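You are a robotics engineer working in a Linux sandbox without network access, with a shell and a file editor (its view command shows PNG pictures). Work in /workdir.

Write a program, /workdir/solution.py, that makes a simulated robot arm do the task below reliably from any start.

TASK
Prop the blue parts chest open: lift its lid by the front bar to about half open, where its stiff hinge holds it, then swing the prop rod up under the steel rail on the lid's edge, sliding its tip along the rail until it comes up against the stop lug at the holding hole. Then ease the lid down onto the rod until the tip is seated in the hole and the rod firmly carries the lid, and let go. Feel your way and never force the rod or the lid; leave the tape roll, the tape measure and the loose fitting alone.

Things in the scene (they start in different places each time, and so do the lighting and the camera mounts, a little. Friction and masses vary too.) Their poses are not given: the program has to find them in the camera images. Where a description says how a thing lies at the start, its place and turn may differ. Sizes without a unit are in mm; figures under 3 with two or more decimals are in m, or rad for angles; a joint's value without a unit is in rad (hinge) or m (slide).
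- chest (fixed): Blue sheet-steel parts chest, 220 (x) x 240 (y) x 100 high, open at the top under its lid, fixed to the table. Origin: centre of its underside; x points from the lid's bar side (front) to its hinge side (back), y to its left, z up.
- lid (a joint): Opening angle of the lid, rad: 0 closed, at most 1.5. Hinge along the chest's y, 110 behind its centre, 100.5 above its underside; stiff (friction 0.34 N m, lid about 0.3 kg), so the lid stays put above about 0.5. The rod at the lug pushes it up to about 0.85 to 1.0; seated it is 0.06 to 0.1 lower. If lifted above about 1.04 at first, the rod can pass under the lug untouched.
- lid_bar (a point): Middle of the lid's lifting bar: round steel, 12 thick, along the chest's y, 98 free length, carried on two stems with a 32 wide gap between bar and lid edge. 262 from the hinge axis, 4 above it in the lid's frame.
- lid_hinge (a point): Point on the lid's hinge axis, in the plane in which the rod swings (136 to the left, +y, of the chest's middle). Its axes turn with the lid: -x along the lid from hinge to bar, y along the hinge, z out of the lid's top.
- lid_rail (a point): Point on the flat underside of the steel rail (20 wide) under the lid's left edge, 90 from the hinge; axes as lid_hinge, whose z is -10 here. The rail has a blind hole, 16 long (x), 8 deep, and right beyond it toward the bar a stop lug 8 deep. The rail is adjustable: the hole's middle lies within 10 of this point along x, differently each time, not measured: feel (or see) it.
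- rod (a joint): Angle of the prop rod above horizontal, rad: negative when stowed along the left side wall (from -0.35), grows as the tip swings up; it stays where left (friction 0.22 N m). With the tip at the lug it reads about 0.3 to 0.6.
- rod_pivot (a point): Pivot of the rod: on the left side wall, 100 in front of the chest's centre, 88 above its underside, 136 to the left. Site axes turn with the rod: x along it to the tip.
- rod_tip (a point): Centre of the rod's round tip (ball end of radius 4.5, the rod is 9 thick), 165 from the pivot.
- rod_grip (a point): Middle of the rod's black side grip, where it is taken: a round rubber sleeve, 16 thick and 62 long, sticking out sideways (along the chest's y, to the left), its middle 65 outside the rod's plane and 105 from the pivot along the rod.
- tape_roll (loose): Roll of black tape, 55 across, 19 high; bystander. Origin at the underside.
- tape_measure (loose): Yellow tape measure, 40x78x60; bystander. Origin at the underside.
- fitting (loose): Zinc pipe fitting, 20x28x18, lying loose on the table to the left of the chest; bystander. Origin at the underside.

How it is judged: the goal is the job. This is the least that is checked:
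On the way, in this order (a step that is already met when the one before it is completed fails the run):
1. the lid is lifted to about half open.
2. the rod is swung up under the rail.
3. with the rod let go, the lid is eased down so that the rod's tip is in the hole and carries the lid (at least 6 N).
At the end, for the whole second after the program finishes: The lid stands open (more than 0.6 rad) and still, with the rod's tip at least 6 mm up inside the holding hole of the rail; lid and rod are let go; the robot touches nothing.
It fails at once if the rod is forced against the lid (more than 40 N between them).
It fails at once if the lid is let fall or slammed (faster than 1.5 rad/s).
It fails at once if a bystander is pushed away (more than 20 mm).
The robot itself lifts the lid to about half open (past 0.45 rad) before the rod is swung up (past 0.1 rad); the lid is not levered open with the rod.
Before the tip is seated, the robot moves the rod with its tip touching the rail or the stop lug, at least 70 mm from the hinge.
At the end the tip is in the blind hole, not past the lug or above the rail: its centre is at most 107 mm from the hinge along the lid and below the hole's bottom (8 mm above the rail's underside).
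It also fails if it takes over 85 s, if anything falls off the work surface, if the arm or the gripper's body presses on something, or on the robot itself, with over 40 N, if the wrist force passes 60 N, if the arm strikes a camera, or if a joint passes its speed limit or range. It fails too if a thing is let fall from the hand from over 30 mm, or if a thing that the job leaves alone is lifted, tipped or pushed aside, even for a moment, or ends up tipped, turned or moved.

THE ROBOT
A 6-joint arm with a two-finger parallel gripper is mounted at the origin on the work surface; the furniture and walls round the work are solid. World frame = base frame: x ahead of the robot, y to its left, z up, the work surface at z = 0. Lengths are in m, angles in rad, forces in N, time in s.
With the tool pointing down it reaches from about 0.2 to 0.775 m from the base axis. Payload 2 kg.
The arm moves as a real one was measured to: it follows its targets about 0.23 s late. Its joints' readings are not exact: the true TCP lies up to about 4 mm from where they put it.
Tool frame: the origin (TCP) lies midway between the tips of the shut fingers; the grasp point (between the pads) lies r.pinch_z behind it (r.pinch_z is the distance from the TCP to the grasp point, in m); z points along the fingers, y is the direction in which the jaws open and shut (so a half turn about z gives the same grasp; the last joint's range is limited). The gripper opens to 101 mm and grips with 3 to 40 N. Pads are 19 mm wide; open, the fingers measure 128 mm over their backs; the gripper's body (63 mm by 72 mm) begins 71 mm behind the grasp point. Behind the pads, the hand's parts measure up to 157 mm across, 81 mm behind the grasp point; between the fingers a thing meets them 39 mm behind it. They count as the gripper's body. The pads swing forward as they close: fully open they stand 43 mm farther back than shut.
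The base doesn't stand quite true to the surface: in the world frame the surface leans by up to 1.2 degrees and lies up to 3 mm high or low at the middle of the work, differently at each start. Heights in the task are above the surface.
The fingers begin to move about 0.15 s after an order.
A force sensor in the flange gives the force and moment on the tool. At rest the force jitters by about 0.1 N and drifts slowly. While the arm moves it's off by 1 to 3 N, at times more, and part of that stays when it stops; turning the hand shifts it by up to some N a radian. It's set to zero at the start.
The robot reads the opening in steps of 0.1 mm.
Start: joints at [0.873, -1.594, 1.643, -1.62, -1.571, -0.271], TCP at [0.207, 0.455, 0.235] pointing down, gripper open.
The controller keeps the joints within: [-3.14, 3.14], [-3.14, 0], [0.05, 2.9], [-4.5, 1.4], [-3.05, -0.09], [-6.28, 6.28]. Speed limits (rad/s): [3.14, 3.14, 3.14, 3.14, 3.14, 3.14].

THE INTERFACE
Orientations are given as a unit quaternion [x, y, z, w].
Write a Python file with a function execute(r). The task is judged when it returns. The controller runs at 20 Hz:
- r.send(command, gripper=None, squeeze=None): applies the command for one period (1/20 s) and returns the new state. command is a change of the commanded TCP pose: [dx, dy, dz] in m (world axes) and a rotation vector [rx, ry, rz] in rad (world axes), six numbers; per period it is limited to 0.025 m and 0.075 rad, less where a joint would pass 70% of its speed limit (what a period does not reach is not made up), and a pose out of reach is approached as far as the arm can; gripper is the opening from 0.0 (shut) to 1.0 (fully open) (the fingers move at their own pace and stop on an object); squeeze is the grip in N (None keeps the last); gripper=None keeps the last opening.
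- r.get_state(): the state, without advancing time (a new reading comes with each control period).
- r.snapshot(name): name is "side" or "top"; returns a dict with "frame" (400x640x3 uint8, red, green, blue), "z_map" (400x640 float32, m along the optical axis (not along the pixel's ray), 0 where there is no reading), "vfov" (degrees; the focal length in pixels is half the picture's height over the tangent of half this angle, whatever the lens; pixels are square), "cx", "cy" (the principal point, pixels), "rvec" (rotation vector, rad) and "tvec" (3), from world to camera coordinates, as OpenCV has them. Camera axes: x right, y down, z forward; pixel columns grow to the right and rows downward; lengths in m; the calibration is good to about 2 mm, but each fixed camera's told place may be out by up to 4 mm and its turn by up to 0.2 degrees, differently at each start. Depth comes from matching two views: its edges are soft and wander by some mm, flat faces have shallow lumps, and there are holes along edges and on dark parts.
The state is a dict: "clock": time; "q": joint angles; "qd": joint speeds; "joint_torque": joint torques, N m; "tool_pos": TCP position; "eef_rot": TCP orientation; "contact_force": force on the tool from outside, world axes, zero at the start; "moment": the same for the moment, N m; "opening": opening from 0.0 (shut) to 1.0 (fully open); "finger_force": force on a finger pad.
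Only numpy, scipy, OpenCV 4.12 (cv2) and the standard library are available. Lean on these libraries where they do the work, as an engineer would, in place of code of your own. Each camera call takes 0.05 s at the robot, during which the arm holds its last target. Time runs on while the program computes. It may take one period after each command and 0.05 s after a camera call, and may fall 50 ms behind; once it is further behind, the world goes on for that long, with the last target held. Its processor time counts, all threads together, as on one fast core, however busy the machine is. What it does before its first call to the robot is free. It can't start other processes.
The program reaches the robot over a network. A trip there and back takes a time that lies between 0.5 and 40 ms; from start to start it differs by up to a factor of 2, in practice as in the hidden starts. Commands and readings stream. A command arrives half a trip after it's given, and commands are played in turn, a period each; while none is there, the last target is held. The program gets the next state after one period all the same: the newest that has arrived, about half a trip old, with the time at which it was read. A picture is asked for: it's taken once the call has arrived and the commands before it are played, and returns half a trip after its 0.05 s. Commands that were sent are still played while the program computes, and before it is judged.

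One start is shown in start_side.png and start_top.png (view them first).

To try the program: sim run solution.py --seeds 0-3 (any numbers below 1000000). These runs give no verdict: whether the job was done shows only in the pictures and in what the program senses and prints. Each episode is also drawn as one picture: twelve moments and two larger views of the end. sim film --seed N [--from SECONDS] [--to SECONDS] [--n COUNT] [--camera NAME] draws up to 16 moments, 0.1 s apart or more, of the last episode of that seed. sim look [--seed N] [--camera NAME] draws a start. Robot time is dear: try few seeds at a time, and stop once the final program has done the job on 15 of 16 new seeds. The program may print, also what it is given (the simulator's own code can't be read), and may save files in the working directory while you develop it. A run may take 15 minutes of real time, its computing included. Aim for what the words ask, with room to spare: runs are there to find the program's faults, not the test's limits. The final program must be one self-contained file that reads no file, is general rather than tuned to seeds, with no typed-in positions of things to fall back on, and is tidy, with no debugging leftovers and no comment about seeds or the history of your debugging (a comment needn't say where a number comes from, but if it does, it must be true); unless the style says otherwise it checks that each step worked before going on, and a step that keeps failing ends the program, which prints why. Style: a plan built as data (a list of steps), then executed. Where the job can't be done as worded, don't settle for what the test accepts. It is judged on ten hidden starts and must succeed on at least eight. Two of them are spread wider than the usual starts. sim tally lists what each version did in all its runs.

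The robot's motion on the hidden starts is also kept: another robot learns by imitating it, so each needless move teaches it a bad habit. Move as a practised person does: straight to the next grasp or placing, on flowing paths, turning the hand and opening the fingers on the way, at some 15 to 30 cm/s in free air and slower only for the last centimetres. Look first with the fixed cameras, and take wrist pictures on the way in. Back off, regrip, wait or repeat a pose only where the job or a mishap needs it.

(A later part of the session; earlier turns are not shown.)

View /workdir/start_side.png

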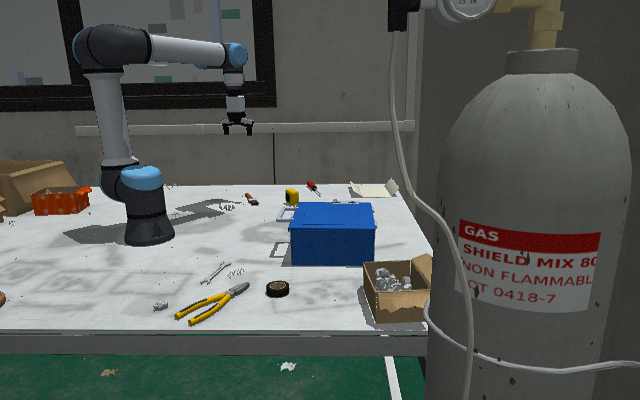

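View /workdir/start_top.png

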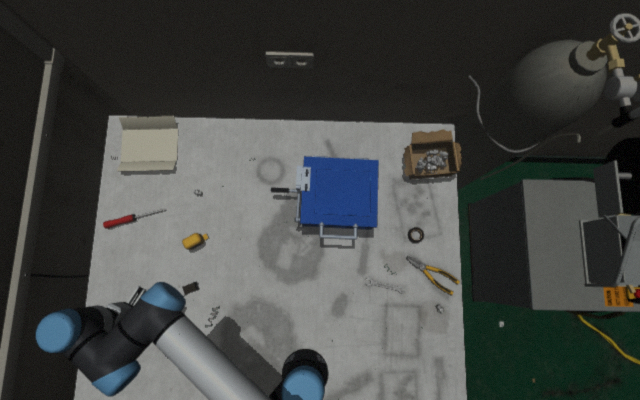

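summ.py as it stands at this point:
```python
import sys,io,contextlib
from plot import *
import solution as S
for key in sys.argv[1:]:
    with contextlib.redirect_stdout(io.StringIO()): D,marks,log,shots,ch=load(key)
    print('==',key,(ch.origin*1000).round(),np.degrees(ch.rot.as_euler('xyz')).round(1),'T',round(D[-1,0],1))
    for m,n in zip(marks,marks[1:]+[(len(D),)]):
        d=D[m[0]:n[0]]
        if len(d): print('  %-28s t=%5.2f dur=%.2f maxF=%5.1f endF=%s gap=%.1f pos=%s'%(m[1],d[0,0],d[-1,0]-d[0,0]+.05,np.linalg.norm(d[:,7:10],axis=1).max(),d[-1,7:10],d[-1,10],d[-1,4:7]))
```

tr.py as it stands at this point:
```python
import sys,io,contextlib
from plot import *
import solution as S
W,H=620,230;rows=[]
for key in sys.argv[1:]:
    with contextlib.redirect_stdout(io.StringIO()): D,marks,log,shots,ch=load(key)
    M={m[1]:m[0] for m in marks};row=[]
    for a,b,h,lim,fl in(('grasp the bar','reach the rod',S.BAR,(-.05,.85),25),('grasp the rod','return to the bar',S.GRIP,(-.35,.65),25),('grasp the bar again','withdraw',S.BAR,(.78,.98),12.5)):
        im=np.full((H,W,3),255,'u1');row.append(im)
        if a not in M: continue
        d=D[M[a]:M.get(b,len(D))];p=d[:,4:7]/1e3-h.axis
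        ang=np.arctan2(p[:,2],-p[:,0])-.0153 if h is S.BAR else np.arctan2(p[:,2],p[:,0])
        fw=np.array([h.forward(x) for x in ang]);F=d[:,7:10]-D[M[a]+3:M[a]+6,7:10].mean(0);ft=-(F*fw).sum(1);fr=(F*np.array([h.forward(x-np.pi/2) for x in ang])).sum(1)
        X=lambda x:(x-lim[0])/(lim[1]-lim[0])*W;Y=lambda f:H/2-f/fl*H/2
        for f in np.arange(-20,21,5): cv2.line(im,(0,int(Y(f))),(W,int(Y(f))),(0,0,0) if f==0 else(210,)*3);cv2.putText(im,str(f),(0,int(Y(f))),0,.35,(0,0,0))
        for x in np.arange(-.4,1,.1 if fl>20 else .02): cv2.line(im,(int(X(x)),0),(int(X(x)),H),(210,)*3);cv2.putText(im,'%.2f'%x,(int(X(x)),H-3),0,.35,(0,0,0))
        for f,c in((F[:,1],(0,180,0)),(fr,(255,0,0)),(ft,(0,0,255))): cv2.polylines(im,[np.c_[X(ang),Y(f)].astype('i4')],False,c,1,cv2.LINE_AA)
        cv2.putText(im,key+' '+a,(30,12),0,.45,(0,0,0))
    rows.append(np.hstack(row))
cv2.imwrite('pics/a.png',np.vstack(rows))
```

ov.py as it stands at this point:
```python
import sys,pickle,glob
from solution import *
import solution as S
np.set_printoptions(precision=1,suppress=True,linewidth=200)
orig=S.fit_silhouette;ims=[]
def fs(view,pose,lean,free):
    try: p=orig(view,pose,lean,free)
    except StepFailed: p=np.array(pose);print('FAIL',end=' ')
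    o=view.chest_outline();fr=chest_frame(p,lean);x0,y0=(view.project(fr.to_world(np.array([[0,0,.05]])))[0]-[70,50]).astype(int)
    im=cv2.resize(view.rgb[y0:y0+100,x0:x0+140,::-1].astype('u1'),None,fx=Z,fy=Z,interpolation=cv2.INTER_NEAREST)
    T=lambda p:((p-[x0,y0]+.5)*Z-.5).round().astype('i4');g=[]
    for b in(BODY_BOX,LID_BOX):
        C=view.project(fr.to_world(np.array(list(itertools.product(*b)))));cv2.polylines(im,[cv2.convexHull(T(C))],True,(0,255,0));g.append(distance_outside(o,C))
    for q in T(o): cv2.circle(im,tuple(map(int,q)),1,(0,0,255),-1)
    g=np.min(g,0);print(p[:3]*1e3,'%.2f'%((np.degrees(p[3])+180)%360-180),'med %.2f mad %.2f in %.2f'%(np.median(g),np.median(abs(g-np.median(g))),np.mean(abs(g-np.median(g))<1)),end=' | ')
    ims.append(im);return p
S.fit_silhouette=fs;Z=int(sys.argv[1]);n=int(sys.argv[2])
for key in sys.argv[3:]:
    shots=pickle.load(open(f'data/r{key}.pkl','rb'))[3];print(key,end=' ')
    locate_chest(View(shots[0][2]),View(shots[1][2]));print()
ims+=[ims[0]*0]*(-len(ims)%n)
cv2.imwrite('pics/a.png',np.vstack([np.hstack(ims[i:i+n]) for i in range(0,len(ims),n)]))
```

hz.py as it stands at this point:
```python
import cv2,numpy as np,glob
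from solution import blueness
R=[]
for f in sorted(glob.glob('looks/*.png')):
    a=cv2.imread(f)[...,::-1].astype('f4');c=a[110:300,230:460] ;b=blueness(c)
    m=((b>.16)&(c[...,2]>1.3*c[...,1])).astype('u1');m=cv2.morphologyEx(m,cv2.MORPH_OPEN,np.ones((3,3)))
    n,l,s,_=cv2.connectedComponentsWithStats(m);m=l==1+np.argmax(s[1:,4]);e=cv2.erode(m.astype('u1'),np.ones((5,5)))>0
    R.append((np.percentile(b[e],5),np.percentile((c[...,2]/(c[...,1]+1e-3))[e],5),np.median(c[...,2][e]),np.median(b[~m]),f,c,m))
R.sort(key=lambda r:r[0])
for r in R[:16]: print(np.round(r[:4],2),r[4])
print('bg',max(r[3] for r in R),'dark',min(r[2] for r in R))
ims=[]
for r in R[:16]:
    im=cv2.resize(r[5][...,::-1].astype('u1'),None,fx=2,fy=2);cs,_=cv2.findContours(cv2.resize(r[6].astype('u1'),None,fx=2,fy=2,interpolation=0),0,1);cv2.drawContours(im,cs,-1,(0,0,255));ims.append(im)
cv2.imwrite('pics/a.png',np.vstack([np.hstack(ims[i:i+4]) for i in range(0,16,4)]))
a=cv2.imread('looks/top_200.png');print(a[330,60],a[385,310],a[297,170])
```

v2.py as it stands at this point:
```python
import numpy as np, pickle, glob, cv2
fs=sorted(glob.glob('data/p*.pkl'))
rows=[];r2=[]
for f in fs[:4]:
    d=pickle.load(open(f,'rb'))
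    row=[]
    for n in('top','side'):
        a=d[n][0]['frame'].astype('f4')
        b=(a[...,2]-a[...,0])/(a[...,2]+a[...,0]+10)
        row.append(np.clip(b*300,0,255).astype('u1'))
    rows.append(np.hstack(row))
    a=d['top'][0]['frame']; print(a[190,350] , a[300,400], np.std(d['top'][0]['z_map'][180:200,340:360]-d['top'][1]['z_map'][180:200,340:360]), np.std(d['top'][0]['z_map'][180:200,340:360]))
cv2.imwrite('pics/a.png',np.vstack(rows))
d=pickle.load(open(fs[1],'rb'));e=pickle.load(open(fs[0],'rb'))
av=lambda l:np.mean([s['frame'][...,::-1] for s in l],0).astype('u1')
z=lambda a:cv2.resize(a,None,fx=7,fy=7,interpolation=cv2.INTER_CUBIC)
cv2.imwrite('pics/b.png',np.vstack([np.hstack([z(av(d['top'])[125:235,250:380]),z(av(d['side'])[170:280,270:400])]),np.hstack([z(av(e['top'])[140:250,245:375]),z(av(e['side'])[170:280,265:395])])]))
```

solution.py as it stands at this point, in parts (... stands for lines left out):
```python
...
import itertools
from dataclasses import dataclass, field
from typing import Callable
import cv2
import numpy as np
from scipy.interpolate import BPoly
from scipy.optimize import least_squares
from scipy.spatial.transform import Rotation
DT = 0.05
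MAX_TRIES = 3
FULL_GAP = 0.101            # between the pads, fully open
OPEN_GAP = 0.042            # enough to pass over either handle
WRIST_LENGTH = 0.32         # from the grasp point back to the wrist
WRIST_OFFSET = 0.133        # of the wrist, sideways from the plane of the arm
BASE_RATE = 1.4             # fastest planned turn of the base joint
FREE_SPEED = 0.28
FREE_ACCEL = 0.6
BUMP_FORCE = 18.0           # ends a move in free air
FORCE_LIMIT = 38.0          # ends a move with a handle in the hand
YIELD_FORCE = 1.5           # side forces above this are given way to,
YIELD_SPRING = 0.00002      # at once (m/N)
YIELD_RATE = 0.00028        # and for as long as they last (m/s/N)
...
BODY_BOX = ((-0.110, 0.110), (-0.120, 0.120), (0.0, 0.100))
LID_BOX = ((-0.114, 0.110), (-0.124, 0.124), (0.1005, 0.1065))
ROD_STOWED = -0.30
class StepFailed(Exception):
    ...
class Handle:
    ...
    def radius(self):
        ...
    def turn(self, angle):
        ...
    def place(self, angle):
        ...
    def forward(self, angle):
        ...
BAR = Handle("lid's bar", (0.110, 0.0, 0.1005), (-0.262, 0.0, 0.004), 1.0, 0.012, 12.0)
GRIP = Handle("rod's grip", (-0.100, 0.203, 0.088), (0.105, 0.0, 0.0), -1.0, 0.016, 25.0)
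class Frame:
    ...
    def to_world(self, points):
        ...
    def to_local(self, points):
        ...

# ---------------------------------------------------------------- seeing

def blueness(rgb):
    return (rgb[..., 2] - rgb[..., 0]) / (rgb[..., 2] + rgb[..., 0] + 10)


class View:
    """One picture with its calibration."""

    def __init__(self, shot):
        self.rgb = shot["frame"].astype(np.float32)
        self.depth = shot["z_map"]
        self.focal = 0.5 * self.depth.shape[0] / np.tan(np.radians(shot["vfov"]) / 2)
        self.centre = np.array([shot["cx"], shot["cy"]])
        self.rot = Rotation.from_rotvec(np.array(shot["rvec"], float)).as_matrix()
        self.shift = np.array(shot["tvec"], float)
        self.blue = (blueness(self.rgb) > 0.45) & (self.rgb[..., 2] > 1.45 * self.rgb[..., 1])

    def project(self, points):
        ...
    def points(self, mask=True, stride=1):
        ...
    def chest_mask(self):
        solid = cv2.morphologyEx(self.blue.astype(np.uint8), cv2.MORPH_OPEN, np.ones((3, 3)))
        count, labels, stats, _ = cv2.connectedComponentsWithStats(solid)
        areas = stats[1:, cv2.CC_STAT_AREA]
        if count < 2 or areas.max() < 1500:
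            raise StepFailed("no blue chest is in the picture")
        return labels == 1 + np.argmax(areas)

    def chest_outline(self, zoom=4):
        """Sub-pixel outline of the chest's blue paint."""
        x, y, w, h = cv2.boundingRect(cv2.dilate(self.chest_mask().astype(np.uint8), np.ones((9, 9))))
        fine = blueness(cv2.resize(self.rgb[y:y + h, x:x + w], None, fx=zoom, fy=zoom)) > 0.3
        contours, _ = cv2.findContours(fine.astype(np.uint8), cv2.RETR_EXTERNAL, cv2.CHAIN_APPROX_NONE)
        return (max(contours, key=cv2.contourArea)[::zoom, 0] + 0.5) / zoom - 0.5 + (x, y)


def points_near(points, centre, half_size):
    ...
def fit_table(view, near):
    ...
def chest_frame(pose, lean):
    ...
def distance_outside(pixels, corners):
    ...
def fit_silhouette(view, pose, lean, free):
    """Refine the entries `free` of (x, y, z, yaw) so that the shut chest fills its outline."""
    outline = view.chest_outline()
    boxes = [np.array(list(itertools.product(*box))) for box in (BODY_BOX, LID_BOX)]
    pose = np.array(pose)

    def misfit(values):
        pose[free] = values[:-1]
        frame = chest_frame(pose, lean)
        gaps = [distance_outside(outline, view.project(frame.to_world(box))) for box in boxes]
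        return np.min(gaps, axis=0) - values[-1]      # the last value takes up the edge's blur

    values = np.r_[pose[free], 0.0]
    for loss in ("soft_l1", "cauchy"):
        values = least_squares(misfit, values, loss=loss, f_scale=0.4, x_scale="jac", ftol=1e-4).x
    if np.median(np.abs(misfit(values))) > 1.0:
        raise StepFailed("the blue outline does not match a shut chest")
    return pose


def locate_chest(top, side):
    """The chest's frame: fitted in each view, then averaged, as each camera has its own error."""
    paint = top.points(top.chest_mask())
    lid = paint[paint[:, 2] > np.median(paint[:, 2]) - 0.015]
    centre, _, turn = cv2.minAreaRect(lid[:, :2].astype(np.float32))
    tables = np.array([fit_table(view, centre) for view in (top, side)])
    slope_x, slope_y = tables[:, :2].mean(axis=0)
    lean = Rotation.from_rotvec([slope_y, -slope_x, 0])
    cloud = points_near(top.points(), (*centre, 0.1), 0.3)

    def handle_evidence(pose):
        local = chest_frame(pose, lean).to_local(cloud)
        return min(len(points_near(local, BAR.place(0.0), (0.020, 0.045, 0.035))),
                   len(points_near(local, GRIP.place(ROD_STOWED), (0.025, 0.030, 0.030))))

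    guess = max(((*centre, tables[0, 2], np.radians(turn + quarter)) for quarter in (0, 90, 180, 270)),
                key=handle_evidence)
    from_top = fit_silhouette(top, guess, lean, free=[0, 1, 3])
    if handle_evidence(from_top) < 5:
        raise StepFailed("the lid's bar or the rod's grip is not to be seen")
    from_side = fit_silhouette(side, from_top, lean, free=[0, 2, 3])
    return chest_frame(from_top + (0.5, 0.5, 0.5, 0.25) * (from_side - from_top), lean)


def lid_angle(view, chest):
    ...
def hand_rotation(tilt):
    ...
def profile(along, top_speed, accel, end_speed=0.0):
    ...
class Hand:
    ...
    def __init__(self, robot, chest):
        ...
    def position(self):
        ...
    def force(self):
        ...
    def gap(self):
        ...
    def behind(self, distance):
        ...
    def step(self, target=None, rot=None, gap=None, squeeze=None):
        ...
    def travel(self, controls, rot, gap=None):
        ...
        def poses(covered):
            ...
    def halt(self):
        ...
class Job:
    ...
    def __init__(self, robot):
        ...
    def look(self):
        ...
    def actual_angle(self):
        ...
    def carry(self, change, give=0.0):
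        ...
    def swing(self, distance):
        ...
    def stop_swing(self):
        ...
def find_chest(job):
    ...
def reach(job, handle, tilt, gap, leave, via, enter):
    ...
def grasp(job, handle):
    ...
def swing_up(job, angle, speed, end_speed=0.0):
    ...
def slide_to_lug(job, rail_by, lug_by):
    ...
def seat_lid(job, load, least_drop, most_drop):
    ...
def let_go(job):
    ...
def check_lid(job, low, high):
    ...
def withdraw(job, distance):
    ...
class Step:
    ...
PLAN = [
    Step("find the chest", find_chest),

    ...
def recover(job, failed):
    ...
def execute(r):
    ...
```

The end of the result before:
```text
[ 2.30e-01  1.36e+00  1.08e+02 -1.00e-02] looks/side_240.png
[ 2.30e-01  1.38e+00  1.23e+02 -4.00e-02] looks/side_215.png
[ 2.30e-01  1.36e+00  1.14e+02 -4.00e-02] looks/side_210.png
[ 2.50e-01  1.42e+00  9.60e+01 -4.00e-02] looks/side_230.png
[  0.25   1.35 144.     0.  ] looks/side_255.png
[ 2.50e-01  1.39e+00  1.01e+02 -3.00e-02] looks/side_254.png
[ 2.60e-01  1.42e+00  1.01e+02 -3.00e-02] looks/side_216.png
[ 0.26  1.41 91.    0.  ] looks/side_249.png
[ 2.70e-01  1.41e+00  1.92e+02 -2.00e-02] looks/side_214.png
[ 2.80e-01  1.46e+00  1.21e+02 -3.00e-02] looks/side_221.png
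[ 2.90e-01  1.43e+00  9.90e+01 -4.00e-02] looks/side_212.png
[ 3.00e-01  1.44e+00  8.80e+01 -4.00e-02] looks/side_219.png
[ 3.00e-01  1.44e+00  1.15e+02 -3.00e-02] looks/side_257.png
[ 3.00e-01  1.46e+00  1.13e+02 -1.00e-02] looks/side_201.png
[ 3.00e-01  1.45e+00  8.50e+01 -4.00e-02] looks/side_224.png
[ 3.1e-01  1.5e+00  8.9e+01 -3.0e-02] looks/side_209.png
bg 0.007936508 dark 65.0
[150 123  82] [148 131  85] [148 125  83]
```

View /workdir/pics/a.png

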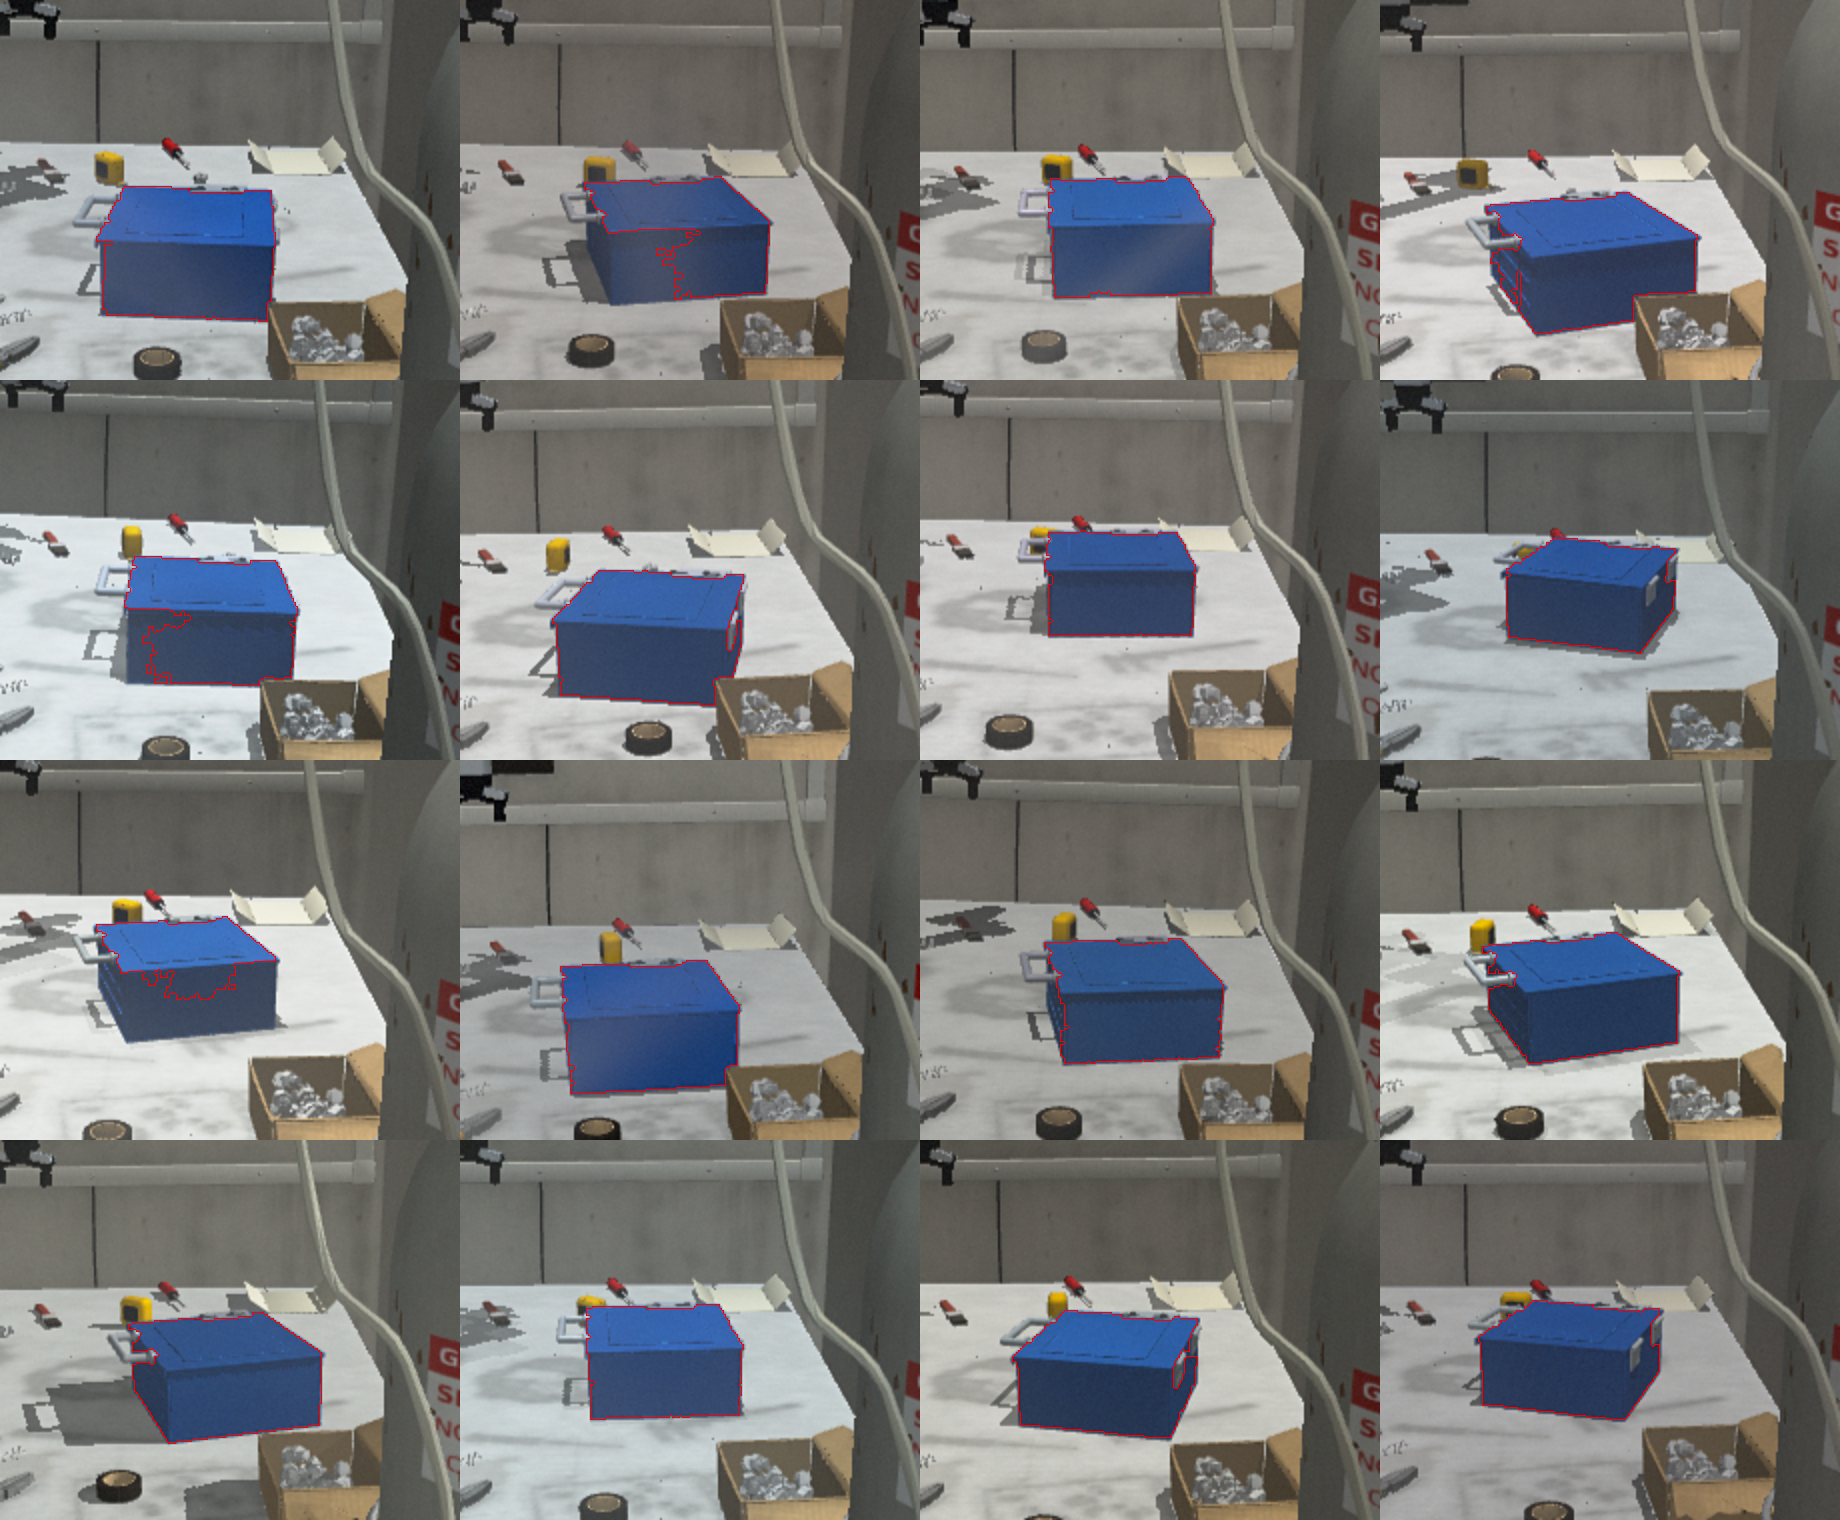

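```bash
cd /workdir; python3 - <<'E'
s=open('solution.py').read()
s=s.replace('''        self.blue = (blueness(self.rgb) > 0.45) & (self.rgb[..., 2] > 1.45 * self.rgb[..., 1])
''','''        self.blue = chest_paint(self.rgb)
''')
s=s.replace('''class View:
''','''def chest_paint(rgb):
    """Mask of the chest's blue, told by its hue, which neither shadow nor haze changes."""
    smooth = cv2.blur(rgb, (3, 3))
    red, green, blue = cv2.split(smooth)
    mask = (blueness(smooth) > 0.11) & (blue - green > 0.5 * (blue - red))
    return cv2.morphologyEx(mask.astype(np.uint8), cv2.MORPH_OPEN, np.ones((3, 3))) > 0


class View:
''')
s=s.replace('''        solid = cv2.morphologyEx(self.blue.astype(np.uint8), cv2.MORPH_OPEN, np.ones((3, 3)))
        count, labels, stats, _ = cv2.connectedComponentsWithStats(solid)
''','''        count, labels, stats, _ = cv2.connectedComponentsWithStats(self.blue.astype(np.uint8))
''')
s=s.replace('''        """Sub-pixel outline of the chest's blue paint."""
''','''        """Sub-pixel outline of the chest, where the blue falls to about half of that nearby."""
''')
s=s.replace('''        fine = blueness(cv2.resize(self.rgb[y:y + h, x:x + w], None, fx=zoom, fy=zoom)) > 0.3
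''','''        crop, size = self.rgb[y:y + h, x:x + w], (zoom * w, zoom * h)
        nearby = cv2.dilate(blueness(cv2.blur(crop, (3, 3))), np.ones((7, 7)))
        fine = blueness(cv2.resize(crop, size)) > np.maximum(0.45 * cv2.resize(nearby, size), 0.09)
''')
s=s.replace('''    """Refine the entries `free` of (x, y, z, yaw) so that the shut chest fills its outline."""
''','''    """Refine the entries `free` of (x, y, z, yaw) so that the shut chest fills its outline.

    Returns None if the outline is not that of the chest.
    """
''')
s=s.replace('''    if np.median(np.abs(misfit(values))) > 1.0:
        raise StepFailed("the blue outline does not match a shut chest")
    return pose
''','''    return pose if np.mean(np.abs(misfit(values)) < 1.0) > 0.6 and abs(values[-1]) < 1.5 else None
''')
s=s.replace('''    if handle_evidence(from_top) < 5:
        raise StepFailed("the lid's bar or the rod's grip is not to be seen")
    from_side = fit_silhouette(side, from_top, lean, free=[0, 2, 3])
''','''    if from_top is None or handle_evidence(from_top) < 5:
        raise StepFailed("what the top camera sees is not a shut chest with a bar and a stowed rod")
    from_side = fit_silhouette(side, from_top, lean, free=[0, 2, 3])
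    if from_side is None or np.linalg.norm(from_side[:3] - from_top[:3]) > 0.02:
        from_side = np.array([*from_top[:2], tables[1, 2], from_top[3]])
''')
open('solution.py','w').write(s)
s=open('ov.py').read()
s=s.replace("""    try: p=orig(view,pose,lean,free)
    except StepFailed: p=np.array(pose);print('FAIL',end=' ')""","""    p=orig(view,pose,lean,free)
    if p is None: p=np.array(pose);print('FAIL',end=' ')""")
open('ov.py','w').write(s)
E
cat > hz2.py <<'E'
import cv2,numpy as np,glob
from solution import *
R=[]
for f in sorted(glob.glob('looks/*.png')):
    a=cv2.imread(f)[...,::-1]
    v=View(dict(frame=a,z_map=np.ones((400,640)),vfov=50,cx=0,cy=0,rvec=[0,0,1.],tvec=[0,0,0]));o=v.chest_outline().astype('f4')
    h=cv2.convexHull(o);x0,y0=(o.mean(0)-[75,60]).astype(int)
    im=cv2.resize(a[y0:y0+120,x0:x0+150,::-1],None,fx=2,fy=2);cv2.polylines(im,[((o-[x0,y0]+.5)*2-.5).round().astype('i4')],True,(0,0,255))
    cv2.putText(im,f[6:-4],(2,12),0,.45,(0,255,255))
    R.append((cv2.contourArea(o)/cv2.contourArea(h),f,im,v.chest_mask().sum(),v.blue.sum()-v.chest_mask().sum()))
S=sorted([r for r in R if 'side' in r[1]],key=lambda r:r[0]);T=sorted([r for r in R if 'top' in r[1]],key=lambda r:r[0])
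print([round(r[0],3) for r in S],[round(r[0],3) for r in T],min(r[3] for r in R),max(r[4] for r in R))
L=[r[2] for r in S[:18]+[r for r in R if any('side_%d'%k in r[1] for k in(240,215,210,255,214,221))]+T[:12]]
cv2.imwrite('pics/b.png',np.vstack([np.hstack(L[i:i+6]) for i in range(0,36,6)]))
E
python3 hz2.py; K="17389 45993 15063 16762 29101"; python3 ov.py 3 4 $K 487 8110 5326;  python3 summ.py $K; cp pics/a.png pics/c.png; python3 tr.py $K
```

View /workdir/pics/b.png

View /workdir/pics/a.png

```text
[0.919, 0.943, 0.945, 0.946, 0.946, 0.947, 0.947, 0.948, 0.949, 0.95, 0.952, 0.952, 0.955, 0.955, 0.955, 0.955, 0.956, 0.956, 0.956, 0.957, 0.959, 0.96, 0.961, 0.961, 0.961, 0.961, 0.961, 0.962, 0.962, 0.962, 0.962, 0.962, 0.963, 0.963, 0.964, 0.965, 0.965, 0.965, 0.965, 0.966, 0.967, 0.967, 0.968, 0.968, 0.968, 0.968, 0.969, 0.97, 0.971, 0.971, 0.971, 0.971, 0.971, 0.971, 0.971, 0.972, 0.973, 0.974, 0.975, 0.976] [0.942, 0.943, 0.943, 0.943, 0.944, 0.944, 0.944, 0.944, 0.944, 0.944, 0.944, 0.944, 0.944, 0.945, 0.945, 0.945, 0.945, 0.945, 0.945, 0.945, 0.945, 0.945, 0.945, 0.945, 0.946, 0.946, 0.946, 0.946, 0.946, 0.946, 0.946, 0.946, 0.947, 0.947, 0.947, 0.947, 0.947, 0.947, 0.947, 0.947, 0.947, 0.948, 0.948, 0.948, 0.948, 0.948, 0.948, 0.948, 0.948, 0.948, 0.948, 0.948, 0.949, 0.949, 0.949, 0.949, 0.95, 0.95, 0.951, 0.951] 3679 55
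17389 [ 555.6 -165.3   -2.8] 14.73 med -0.23 mad 0.15 in 0.84 | [ 548.4 -165.3    1.2] 14.56 med -0.15 mad 0.20 in 0.78 | 
45993 [ 546.1 -179.8   -7. ] -0.14 med -0.29 mad 0.15 in 0.84 | [ 547.  -179.8   -4.3] -0.27 med -0.50 mad 0.16 in 0.89 | 
15063 [574.6 -47.6  -0.7] 7.11 med -0.25 mad 0.19 in 0.83 | [574.8 -47.6   6.5] 7.23 med -0.15 mad 0.19 in 0.88 | 
16762 [ 577.7 -214.7    1.4] 8.96 med -0.46 mad 0.15 in 0.83 | [ 583.9 -214.7    6.1] 8.89 med -0.44 mad 0.32 in 0.76 | 
29101 [591.5  91.9   6.1] -9.17 med -0.61 mad 0.23 in 0.84 | [599.   91.9   0.4] -8.95 med -0.37 mad 0.19 in 0.78 | 
487 [578.9  -4.9   7.1] -16.72 med -0.40 mad 0.24 in 0.84 | [576.   -4.9   3.3] -16.19 med -0.41 mad 0.17 in 0.84 | 
8110 [603.9 -36.2  -1.4] 18.03 med -0.36 mad 0.20 in 0.83 | [608.8 -36.2  -4.1] 17.71 med -0.14 mad 0.17 in 0.79 | 
5326 [580.2 -46.6   3.5] -13.86 med -0.57 mad 0.20 in 0.82 | [575.3 -46.6   2.2] -12.86 med -0.25 mad 0.28 in 0.84 | 
== 17389 [ 552.0 -165.0   -1.0] [ 0.1 -0.5 14.7] T 19.5
  reach the bar                t= 0.17 dur=3.30 maxF=  4.1 endF=[-0.0  0.4  1.1] gap=35.0 pos=[-162.7    4.7  122.8]
  grasp the bar                t= 3.48 dur=0.55 maxF= 16.0 endF=[-5.2  6.9 13.4] gap=11.3 pos=[-152.9   -0.1  107.1]
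  lift the lid half open       t= 4.03 dur=2.50 maxF= 17.6 endF=[ 1.6  4.6 -4.4] gap=11.1 pos=[-70.7   1.5 289.3]
  let go of the lifted lid     t= 6.53 dur=0.25 maxF=  5.9 endF=[-0.1  0.8 -0.7] gap=21.4 pos=[-68.6   1.2 291.6]
  reach the rod                t= 6.90 dur=2.15 maxF=  3.6 endF=[0.3 1.7 0.9] gap=42.0 pos=[  2.0 202.8  79.1]
  grasp the rod                t= 9.05 dur=0.70 maxF= 10.1 endF=[ 8.3  2.5 -1.1] gap=13.9 pos=[  2.4 203.1  59.5]
  swing the rod up             t= 9.75 dur=0.90 maxF=  7.4 endF=[-7.2  1.3 -0.8] gap=13.9 pos=[  5.6 202.8  97.7]
  slide its tip to the lug     t=10.65 dur=3.35 maxF= 20.3 endF=[ 14.2  -2.0 -14.4] gap=13.9 pos=[-14.5 202.4 147.9]
  let go of the rod            t=14.00 dur=0.25 maxF= 27.9 endF=[-0.5  1.1  1.0] gap=24.2 pos=[-14.0 202.3 148.2]
  return to the bar            t=14.38 dur=1.90 maxF=  5.2 endF=[-0.8  1.4  0.2] gap=42.0 pos=[-58.9   5.7 326.5]
  grasp the bar again          t=16.27 dur=0.65 maxF= 10.4 endF=[-6.8  4.3  6.7] gap=11.3 pos=[-48.4   0.0 312.4]
  ease the lid onto the rod    t=16.93 dur=1.75 maxF= 10.7 endF=[ 5.8 -1.0  4.0] gap=11.1 pos=[-59.6  -0.0 303.9]
  let go of the propped lid    t=18.68 dur=0.25 maxF=  7.7 endF=[-0.6  1.2  1.1] gap=21.6 pos=[-60.3   0.1 303.0]
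  withdraw                     t=18.93 dur=0.65 maxF=  3.2 endF=[-1.2  0.9  2.2] gap=42.0 pos=[-86.6  -0.5 337.0]
== 45993 [ 547.0 -180.0   -6.0] [ 0.6 -0.7 -0.2] T 20.4
  reach the bar                t= 0.40 dur=3.25 maxF=  3.1 endF=[-1.5  0.3 -0.6] gap=35.0 pos=[-166.6    6.3  113.9]
  grasp the bar                t= 3.65 dur=0.85 maxF= 12.0 endF=[-5.3  1.6 10.6] gap=11.4 pos=[-147.4    2.2  103.8]
  lift the lid half open       t= 4.50 dur=2.50 maxF= 13.9 endF=[-2.4  5.9 -0.8] gap=11.4 pos=[-69.4   3.3 288.0]
  let go of the lifted lid     t= 7.00 dur=0.25 maxF=  5.5 endF=[-1.6 -0.2  0.3] gap=21.7 pos=[-67.2   2.9 290.3]
  reach the rod                t= 7.38 dur=2.15 maxF=  2.8 endF=[ 0.0 -0.2 -0.0] gap=42.0 pos=[  2.7 202.5  70.3]
  grasp the rod                t= 9.53 dur=0.60 maxF= 10.5 endF=[-8.8 -0.6  5.7] gap=14.7 pos=[  0.3 202.6  50.4]
  swing the rod up             t=10.12 dur=0.90 maxF= 20.0 endF=[19.8  0.4 -2.8] gap=14.7 pos=[  7.7 202.4  91.2]
  slide its tip to the lug     t=11.03 dur=3.10 maxF= 25.7 endF=[ 22.4  -2.1 -12.1] gap=14.7 pos=[ -3.9 202.0 141.7]
  let go of the rod            t=14.12 dur=0.25 maxF= 27.1 endF=[-0.9 -0.1 -1.2] gap=25.0 pos=[ -4.1 202.1 141.5]
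  return to the bar            t=14.50 dur=1.95 maxF=  3.4 endF=[-0.2 -0.6 -1.3] gap=42.0 pos=[-46.5   6.2 327.5]
  grasp the bar again          t=16.45 dur=0.65 maxF=  7.6 endF=[-6.7  1.7  3.2] gap=11.4 pos=[-36.9   0.5 313.9]
  ease the lid onto the rod    t=17.10 dur=2.50 maxF=  7.9 endF=[ 5.7 -1.7  1.0] gap=11.4 pos=[-53.5   0.3 301.5]
  let go of the propped lid    t=19.60 dur=0.25 maxF=  5.9 endF=[-0.7 -0.8 -0.5] gap=21.7 pos=[-53.9   0.3 300.7]
  withdraw                     t=19.85 dur=0.65 maxF=  2.4 endF=[-0.4 -1.0 -0.7] gap=42.0 pos=[-81.0   0.2 334.0]
== 15063 [575.0 -48.0   3.0] [-0.5  0.1  7.1] T 18.8
  reach the bar                t= 0.17 dur=2.75 maxF=  3.9 endF=[1.4 0.6 0.9] gap=35.0 pos=[-163.2    3.9  123.2]
  grasp the bar                t= 2.92 dur=0.80 maxF= 12.7 endF=[6.9 1.2 1.3] gap=11.1 pos=[-151.2    0.1  107.6]
  lift the lid half open       t= 3.73 dur=2.50 maxF= 10.7 endF=[ 2.0  3.3 -5.5] gap=11.1 pos=[-68.6   1.3 290.1]
  let go of the lifted lid     t= 6.22 dur=0.30 maxF=  6.1 endF=[-0.7  0.8  0.0] gap=26.8 pos=[-66.4   1.2 292.7]
  reach the rod                t= 6.66 dur=2.15 maxF=  3.1 endF=[-0.1  0.9  0.4] gap=42.0 pos=[  2.1 203.0  80.1]
  grasp the rod                t= 8.81 dur=0.60 maxF=  3.6 endF=[2.2 0.9 0.9] gap=14.0 pos=[  1.0 203.0  59.4]
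  swing the rod up             t= 9.41 dur=0.90 maxF=  4.7 endF=[-3.5  1.2 -0.5] gap=14.0 pos=[  4.8 203.0  97.1]
  slide its tip to the lug     t=10.31 dur=2.40 maxF= 18.7 endF=[ 14.0   1.2 -12.3] gap=14.0 pos=[ -9.5 202.8 141.6]
  let go of the rod            t=12.71 dur=0.25 maxF= 24.8 endF=[ 0.1 -0.0  1.6] gap=23.3 pos=[ -8.8 202.8 142.0]
  return to the bar            t=13.09 dur=1.95 maxF=  4.0 endF=[1.4 0.7 1.0] gap=42.0 pos=[-61.3   6.0 324.2]
  grasp the bar again          t=15.04 dur=0.65 maxF=  9.1 endF=[-6.2  2.4  6.3] gap=11.3 pos=[-51.3   0.1 310.0]
  ease the lid onto the rod    t=15.69 dur=2.20 maxF=  9.3 endF=[ 7.0 -1.0  3.9] gap=11.3 pos=[-65.6  -0.0 298.5]
  let go of the propped lid    t=17.89 dur=0.30 maxF=  8.3 endF=[0.6 0.7 1.8] gap=26.8 pos=[-66.2   0.0 297.6]
  withdraw                     t=18.19 dur=0.65 maxF=  2.2 endF=[-0.0  0.9  0.8] gap=42.0 pos=[-92.3  -0.5 330.6]
== 16762 [ 581.0 -215.0    4.0] [-0.7 -0.3  8.9] T 19.7
  reach the bar                t= 0.22 dur=3.35 maxF=  4.2 endF=[-0.2  2.4  1.7] gap=35.0 pos=[-163.4    4.9  123.1]
  grasp the bar                t= 3.57 dur=0.60 maxF= 16.9 endF=[ 0.1  6.9 15.5] gap=10.8 pos=[-152.0   -0.1  107.6]
  lift the lid half open       t= 4.17 dur=2.50 maxF= 19.4 endF=[ 0.9  3.7 -5.0] gap=10.8 pos=[-69.2   1.3 289.7]
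  let go of the lifted lid     t= 6.67 dur=0.30 maxF=  6.4 endF=[-0.6  1.2 -0.5] gap=26.5 pos=[-67.1   1.1 292.3]
  reach the rod                t= 7.10 dur=2.15 maxF=  4.8 endF=[-0.0  1.1 -2.2] gap=42.0 pos=[  2.1 202.9  80.0]
  grasp the rod                t= 9.25 dur=0.90 maxF= 10.2 endF=[4.6 2.6 0.0] gap=14.3 pos=[  6.1 203.1  58.7]
  swing the rod up             t=10.15 dur=0.90 maxF=  8.1 endF=[-7.4  1.8 -0.7] gap=14.3 pos=[  9.3 202.8  96.2]
  slide its tip to the lug     t=11.05 dur=2.90 maxF= 22.3 endF=[ 15.5  -2.1 -15.9] gap=14.3 pos=[ -6.5 202.5 141.2]
  let go of the rod            t=13.95 dur=0.25 maxF= 27.4 endF=[-1.2  1.4  0.7] gap=23.5 pos=[ -6.1 202.4 141.5]
  return to the bar            t=14.32 dur=1.95 maxF=  3.6 endF=[-0.0  0.2 -0.4] gap=42.0 pos=[-58.8   5.9 326.6]
  grasp the bar again          t=16.27 dur=0.65 maxF= 10.1 endF=[-7.2  3.9  5.8] gap=11.1 pos=[-48.3   0.0 312.2]
  ease the lid onto the rod    t=16.93 dur=1.85 maxF= 10.3 endF=[ 5.0 -1.1  2.7] gap=11.1 pos=[-60.1  -0.0 303.2]
  let go of the propped lid    t=18.77 dur=0.30 maxF=  6.2 endF=[-0.9  1.1  1.0] gap=26.8 pos=[-60.8   0.0 302.2]
  withdraw                     t=19.07 dur=0.65 maxF=  3.8 endF=[-0.9  2.4  1.2] gap=42.0 pos=[-86.6  -0.5 335.4]
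== 29101 [595.0  92.0   3.0] [ 0.6 -0.0 -9.1] T 18.4
  reach the bar                t= 0.22 dur=2.15 maxF=  3.1 endF=[-1.2  0.2 -0.8] gap=35.0 pos=[-163.6    3.2  121.6]
  grasp the bar                t= 2.37 dur=0.55 maxF= 14.2 endF=[-9.1 -1.0 10.8] gap=11.3 pos=[-152.7    0.2  107.1]
  lift the lid half open       t= 2.92 dur=2.50 maxF= 15.9 endF=[ 2.2 -0.4 -5.0] gap=11.1 pos=[-71.5  -0.3 289.4]
  let go of the lifted lid     t= 5.42 dur=0.25 maxF=  6.4 endF=[ 0.1 -0.3  0.1] gap=21.4 pos=[-69.7  -0.2 291.6]
  reach the rod                t= 5.79 dur=2.15 maxF=  3.8 endF=[-1.5  0.6 -0.8] gap=42.0 pos=[  2.1 203.3  79.0]
  grasp the rod                t= 7.94 dur=0.60 maxF=  4.4 endF=[3.6 0.5 1.0] gap=13.9 pos=[  1.2 203.1  59.4]
  swing the rod up             t= 8.54 dur=0.90 maxF=  8.9 endF=[-8.1 -3.3 -1.7] gap=13.9 pos=[  4.2 203.3  97.0]
  slide its tip to the lug     t= 9.44 dur=2.75 maxF= 21.0 endF=[ 14.0   4.5 -15.0] gap=13.9 pos=[-12.8 203.3 143.0]
  let go of the rod            t=12.19 dur=0.25 maxF= 22.0 endF=[-0.7 -0.2 -0.2] gap=24.2 pos=[-12.1 203.4 143.4]
  return to the bar            t=12.57 dur=1.95 maxF=  3.7 endF=[ 0.6 -1.2 -2.0] gap=42.0 pos=[-57.9   5.8 325.4]
  grasp the bar again          t=14.52 dur=0.65 maxF=  6.9 endF=[-5.8 -0.1  3.7] gap=11.3 pos=[-48.5   0.1 312.0]
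  ease the lid onto the rod    t=15.17 dur=2.40 maxF=  6.9 endF=[6.6 1.1 1.3] gap=11.1 pos=[-64.7   0.2 299.1]
  let go of the propped lid    t=17.57 dur=0.25 maxF=  6.9 endF=[-0.7 -0.5  0.1] gap=21.4 pos=[-65.3   0.1 298.2]
  withdraw                     t=17.82 dur=0.65 maxF=  2.0 endF=[-1.8  0.7 -0.6] gap=42.0 pos=[-92.1   0.3 331.6]
```

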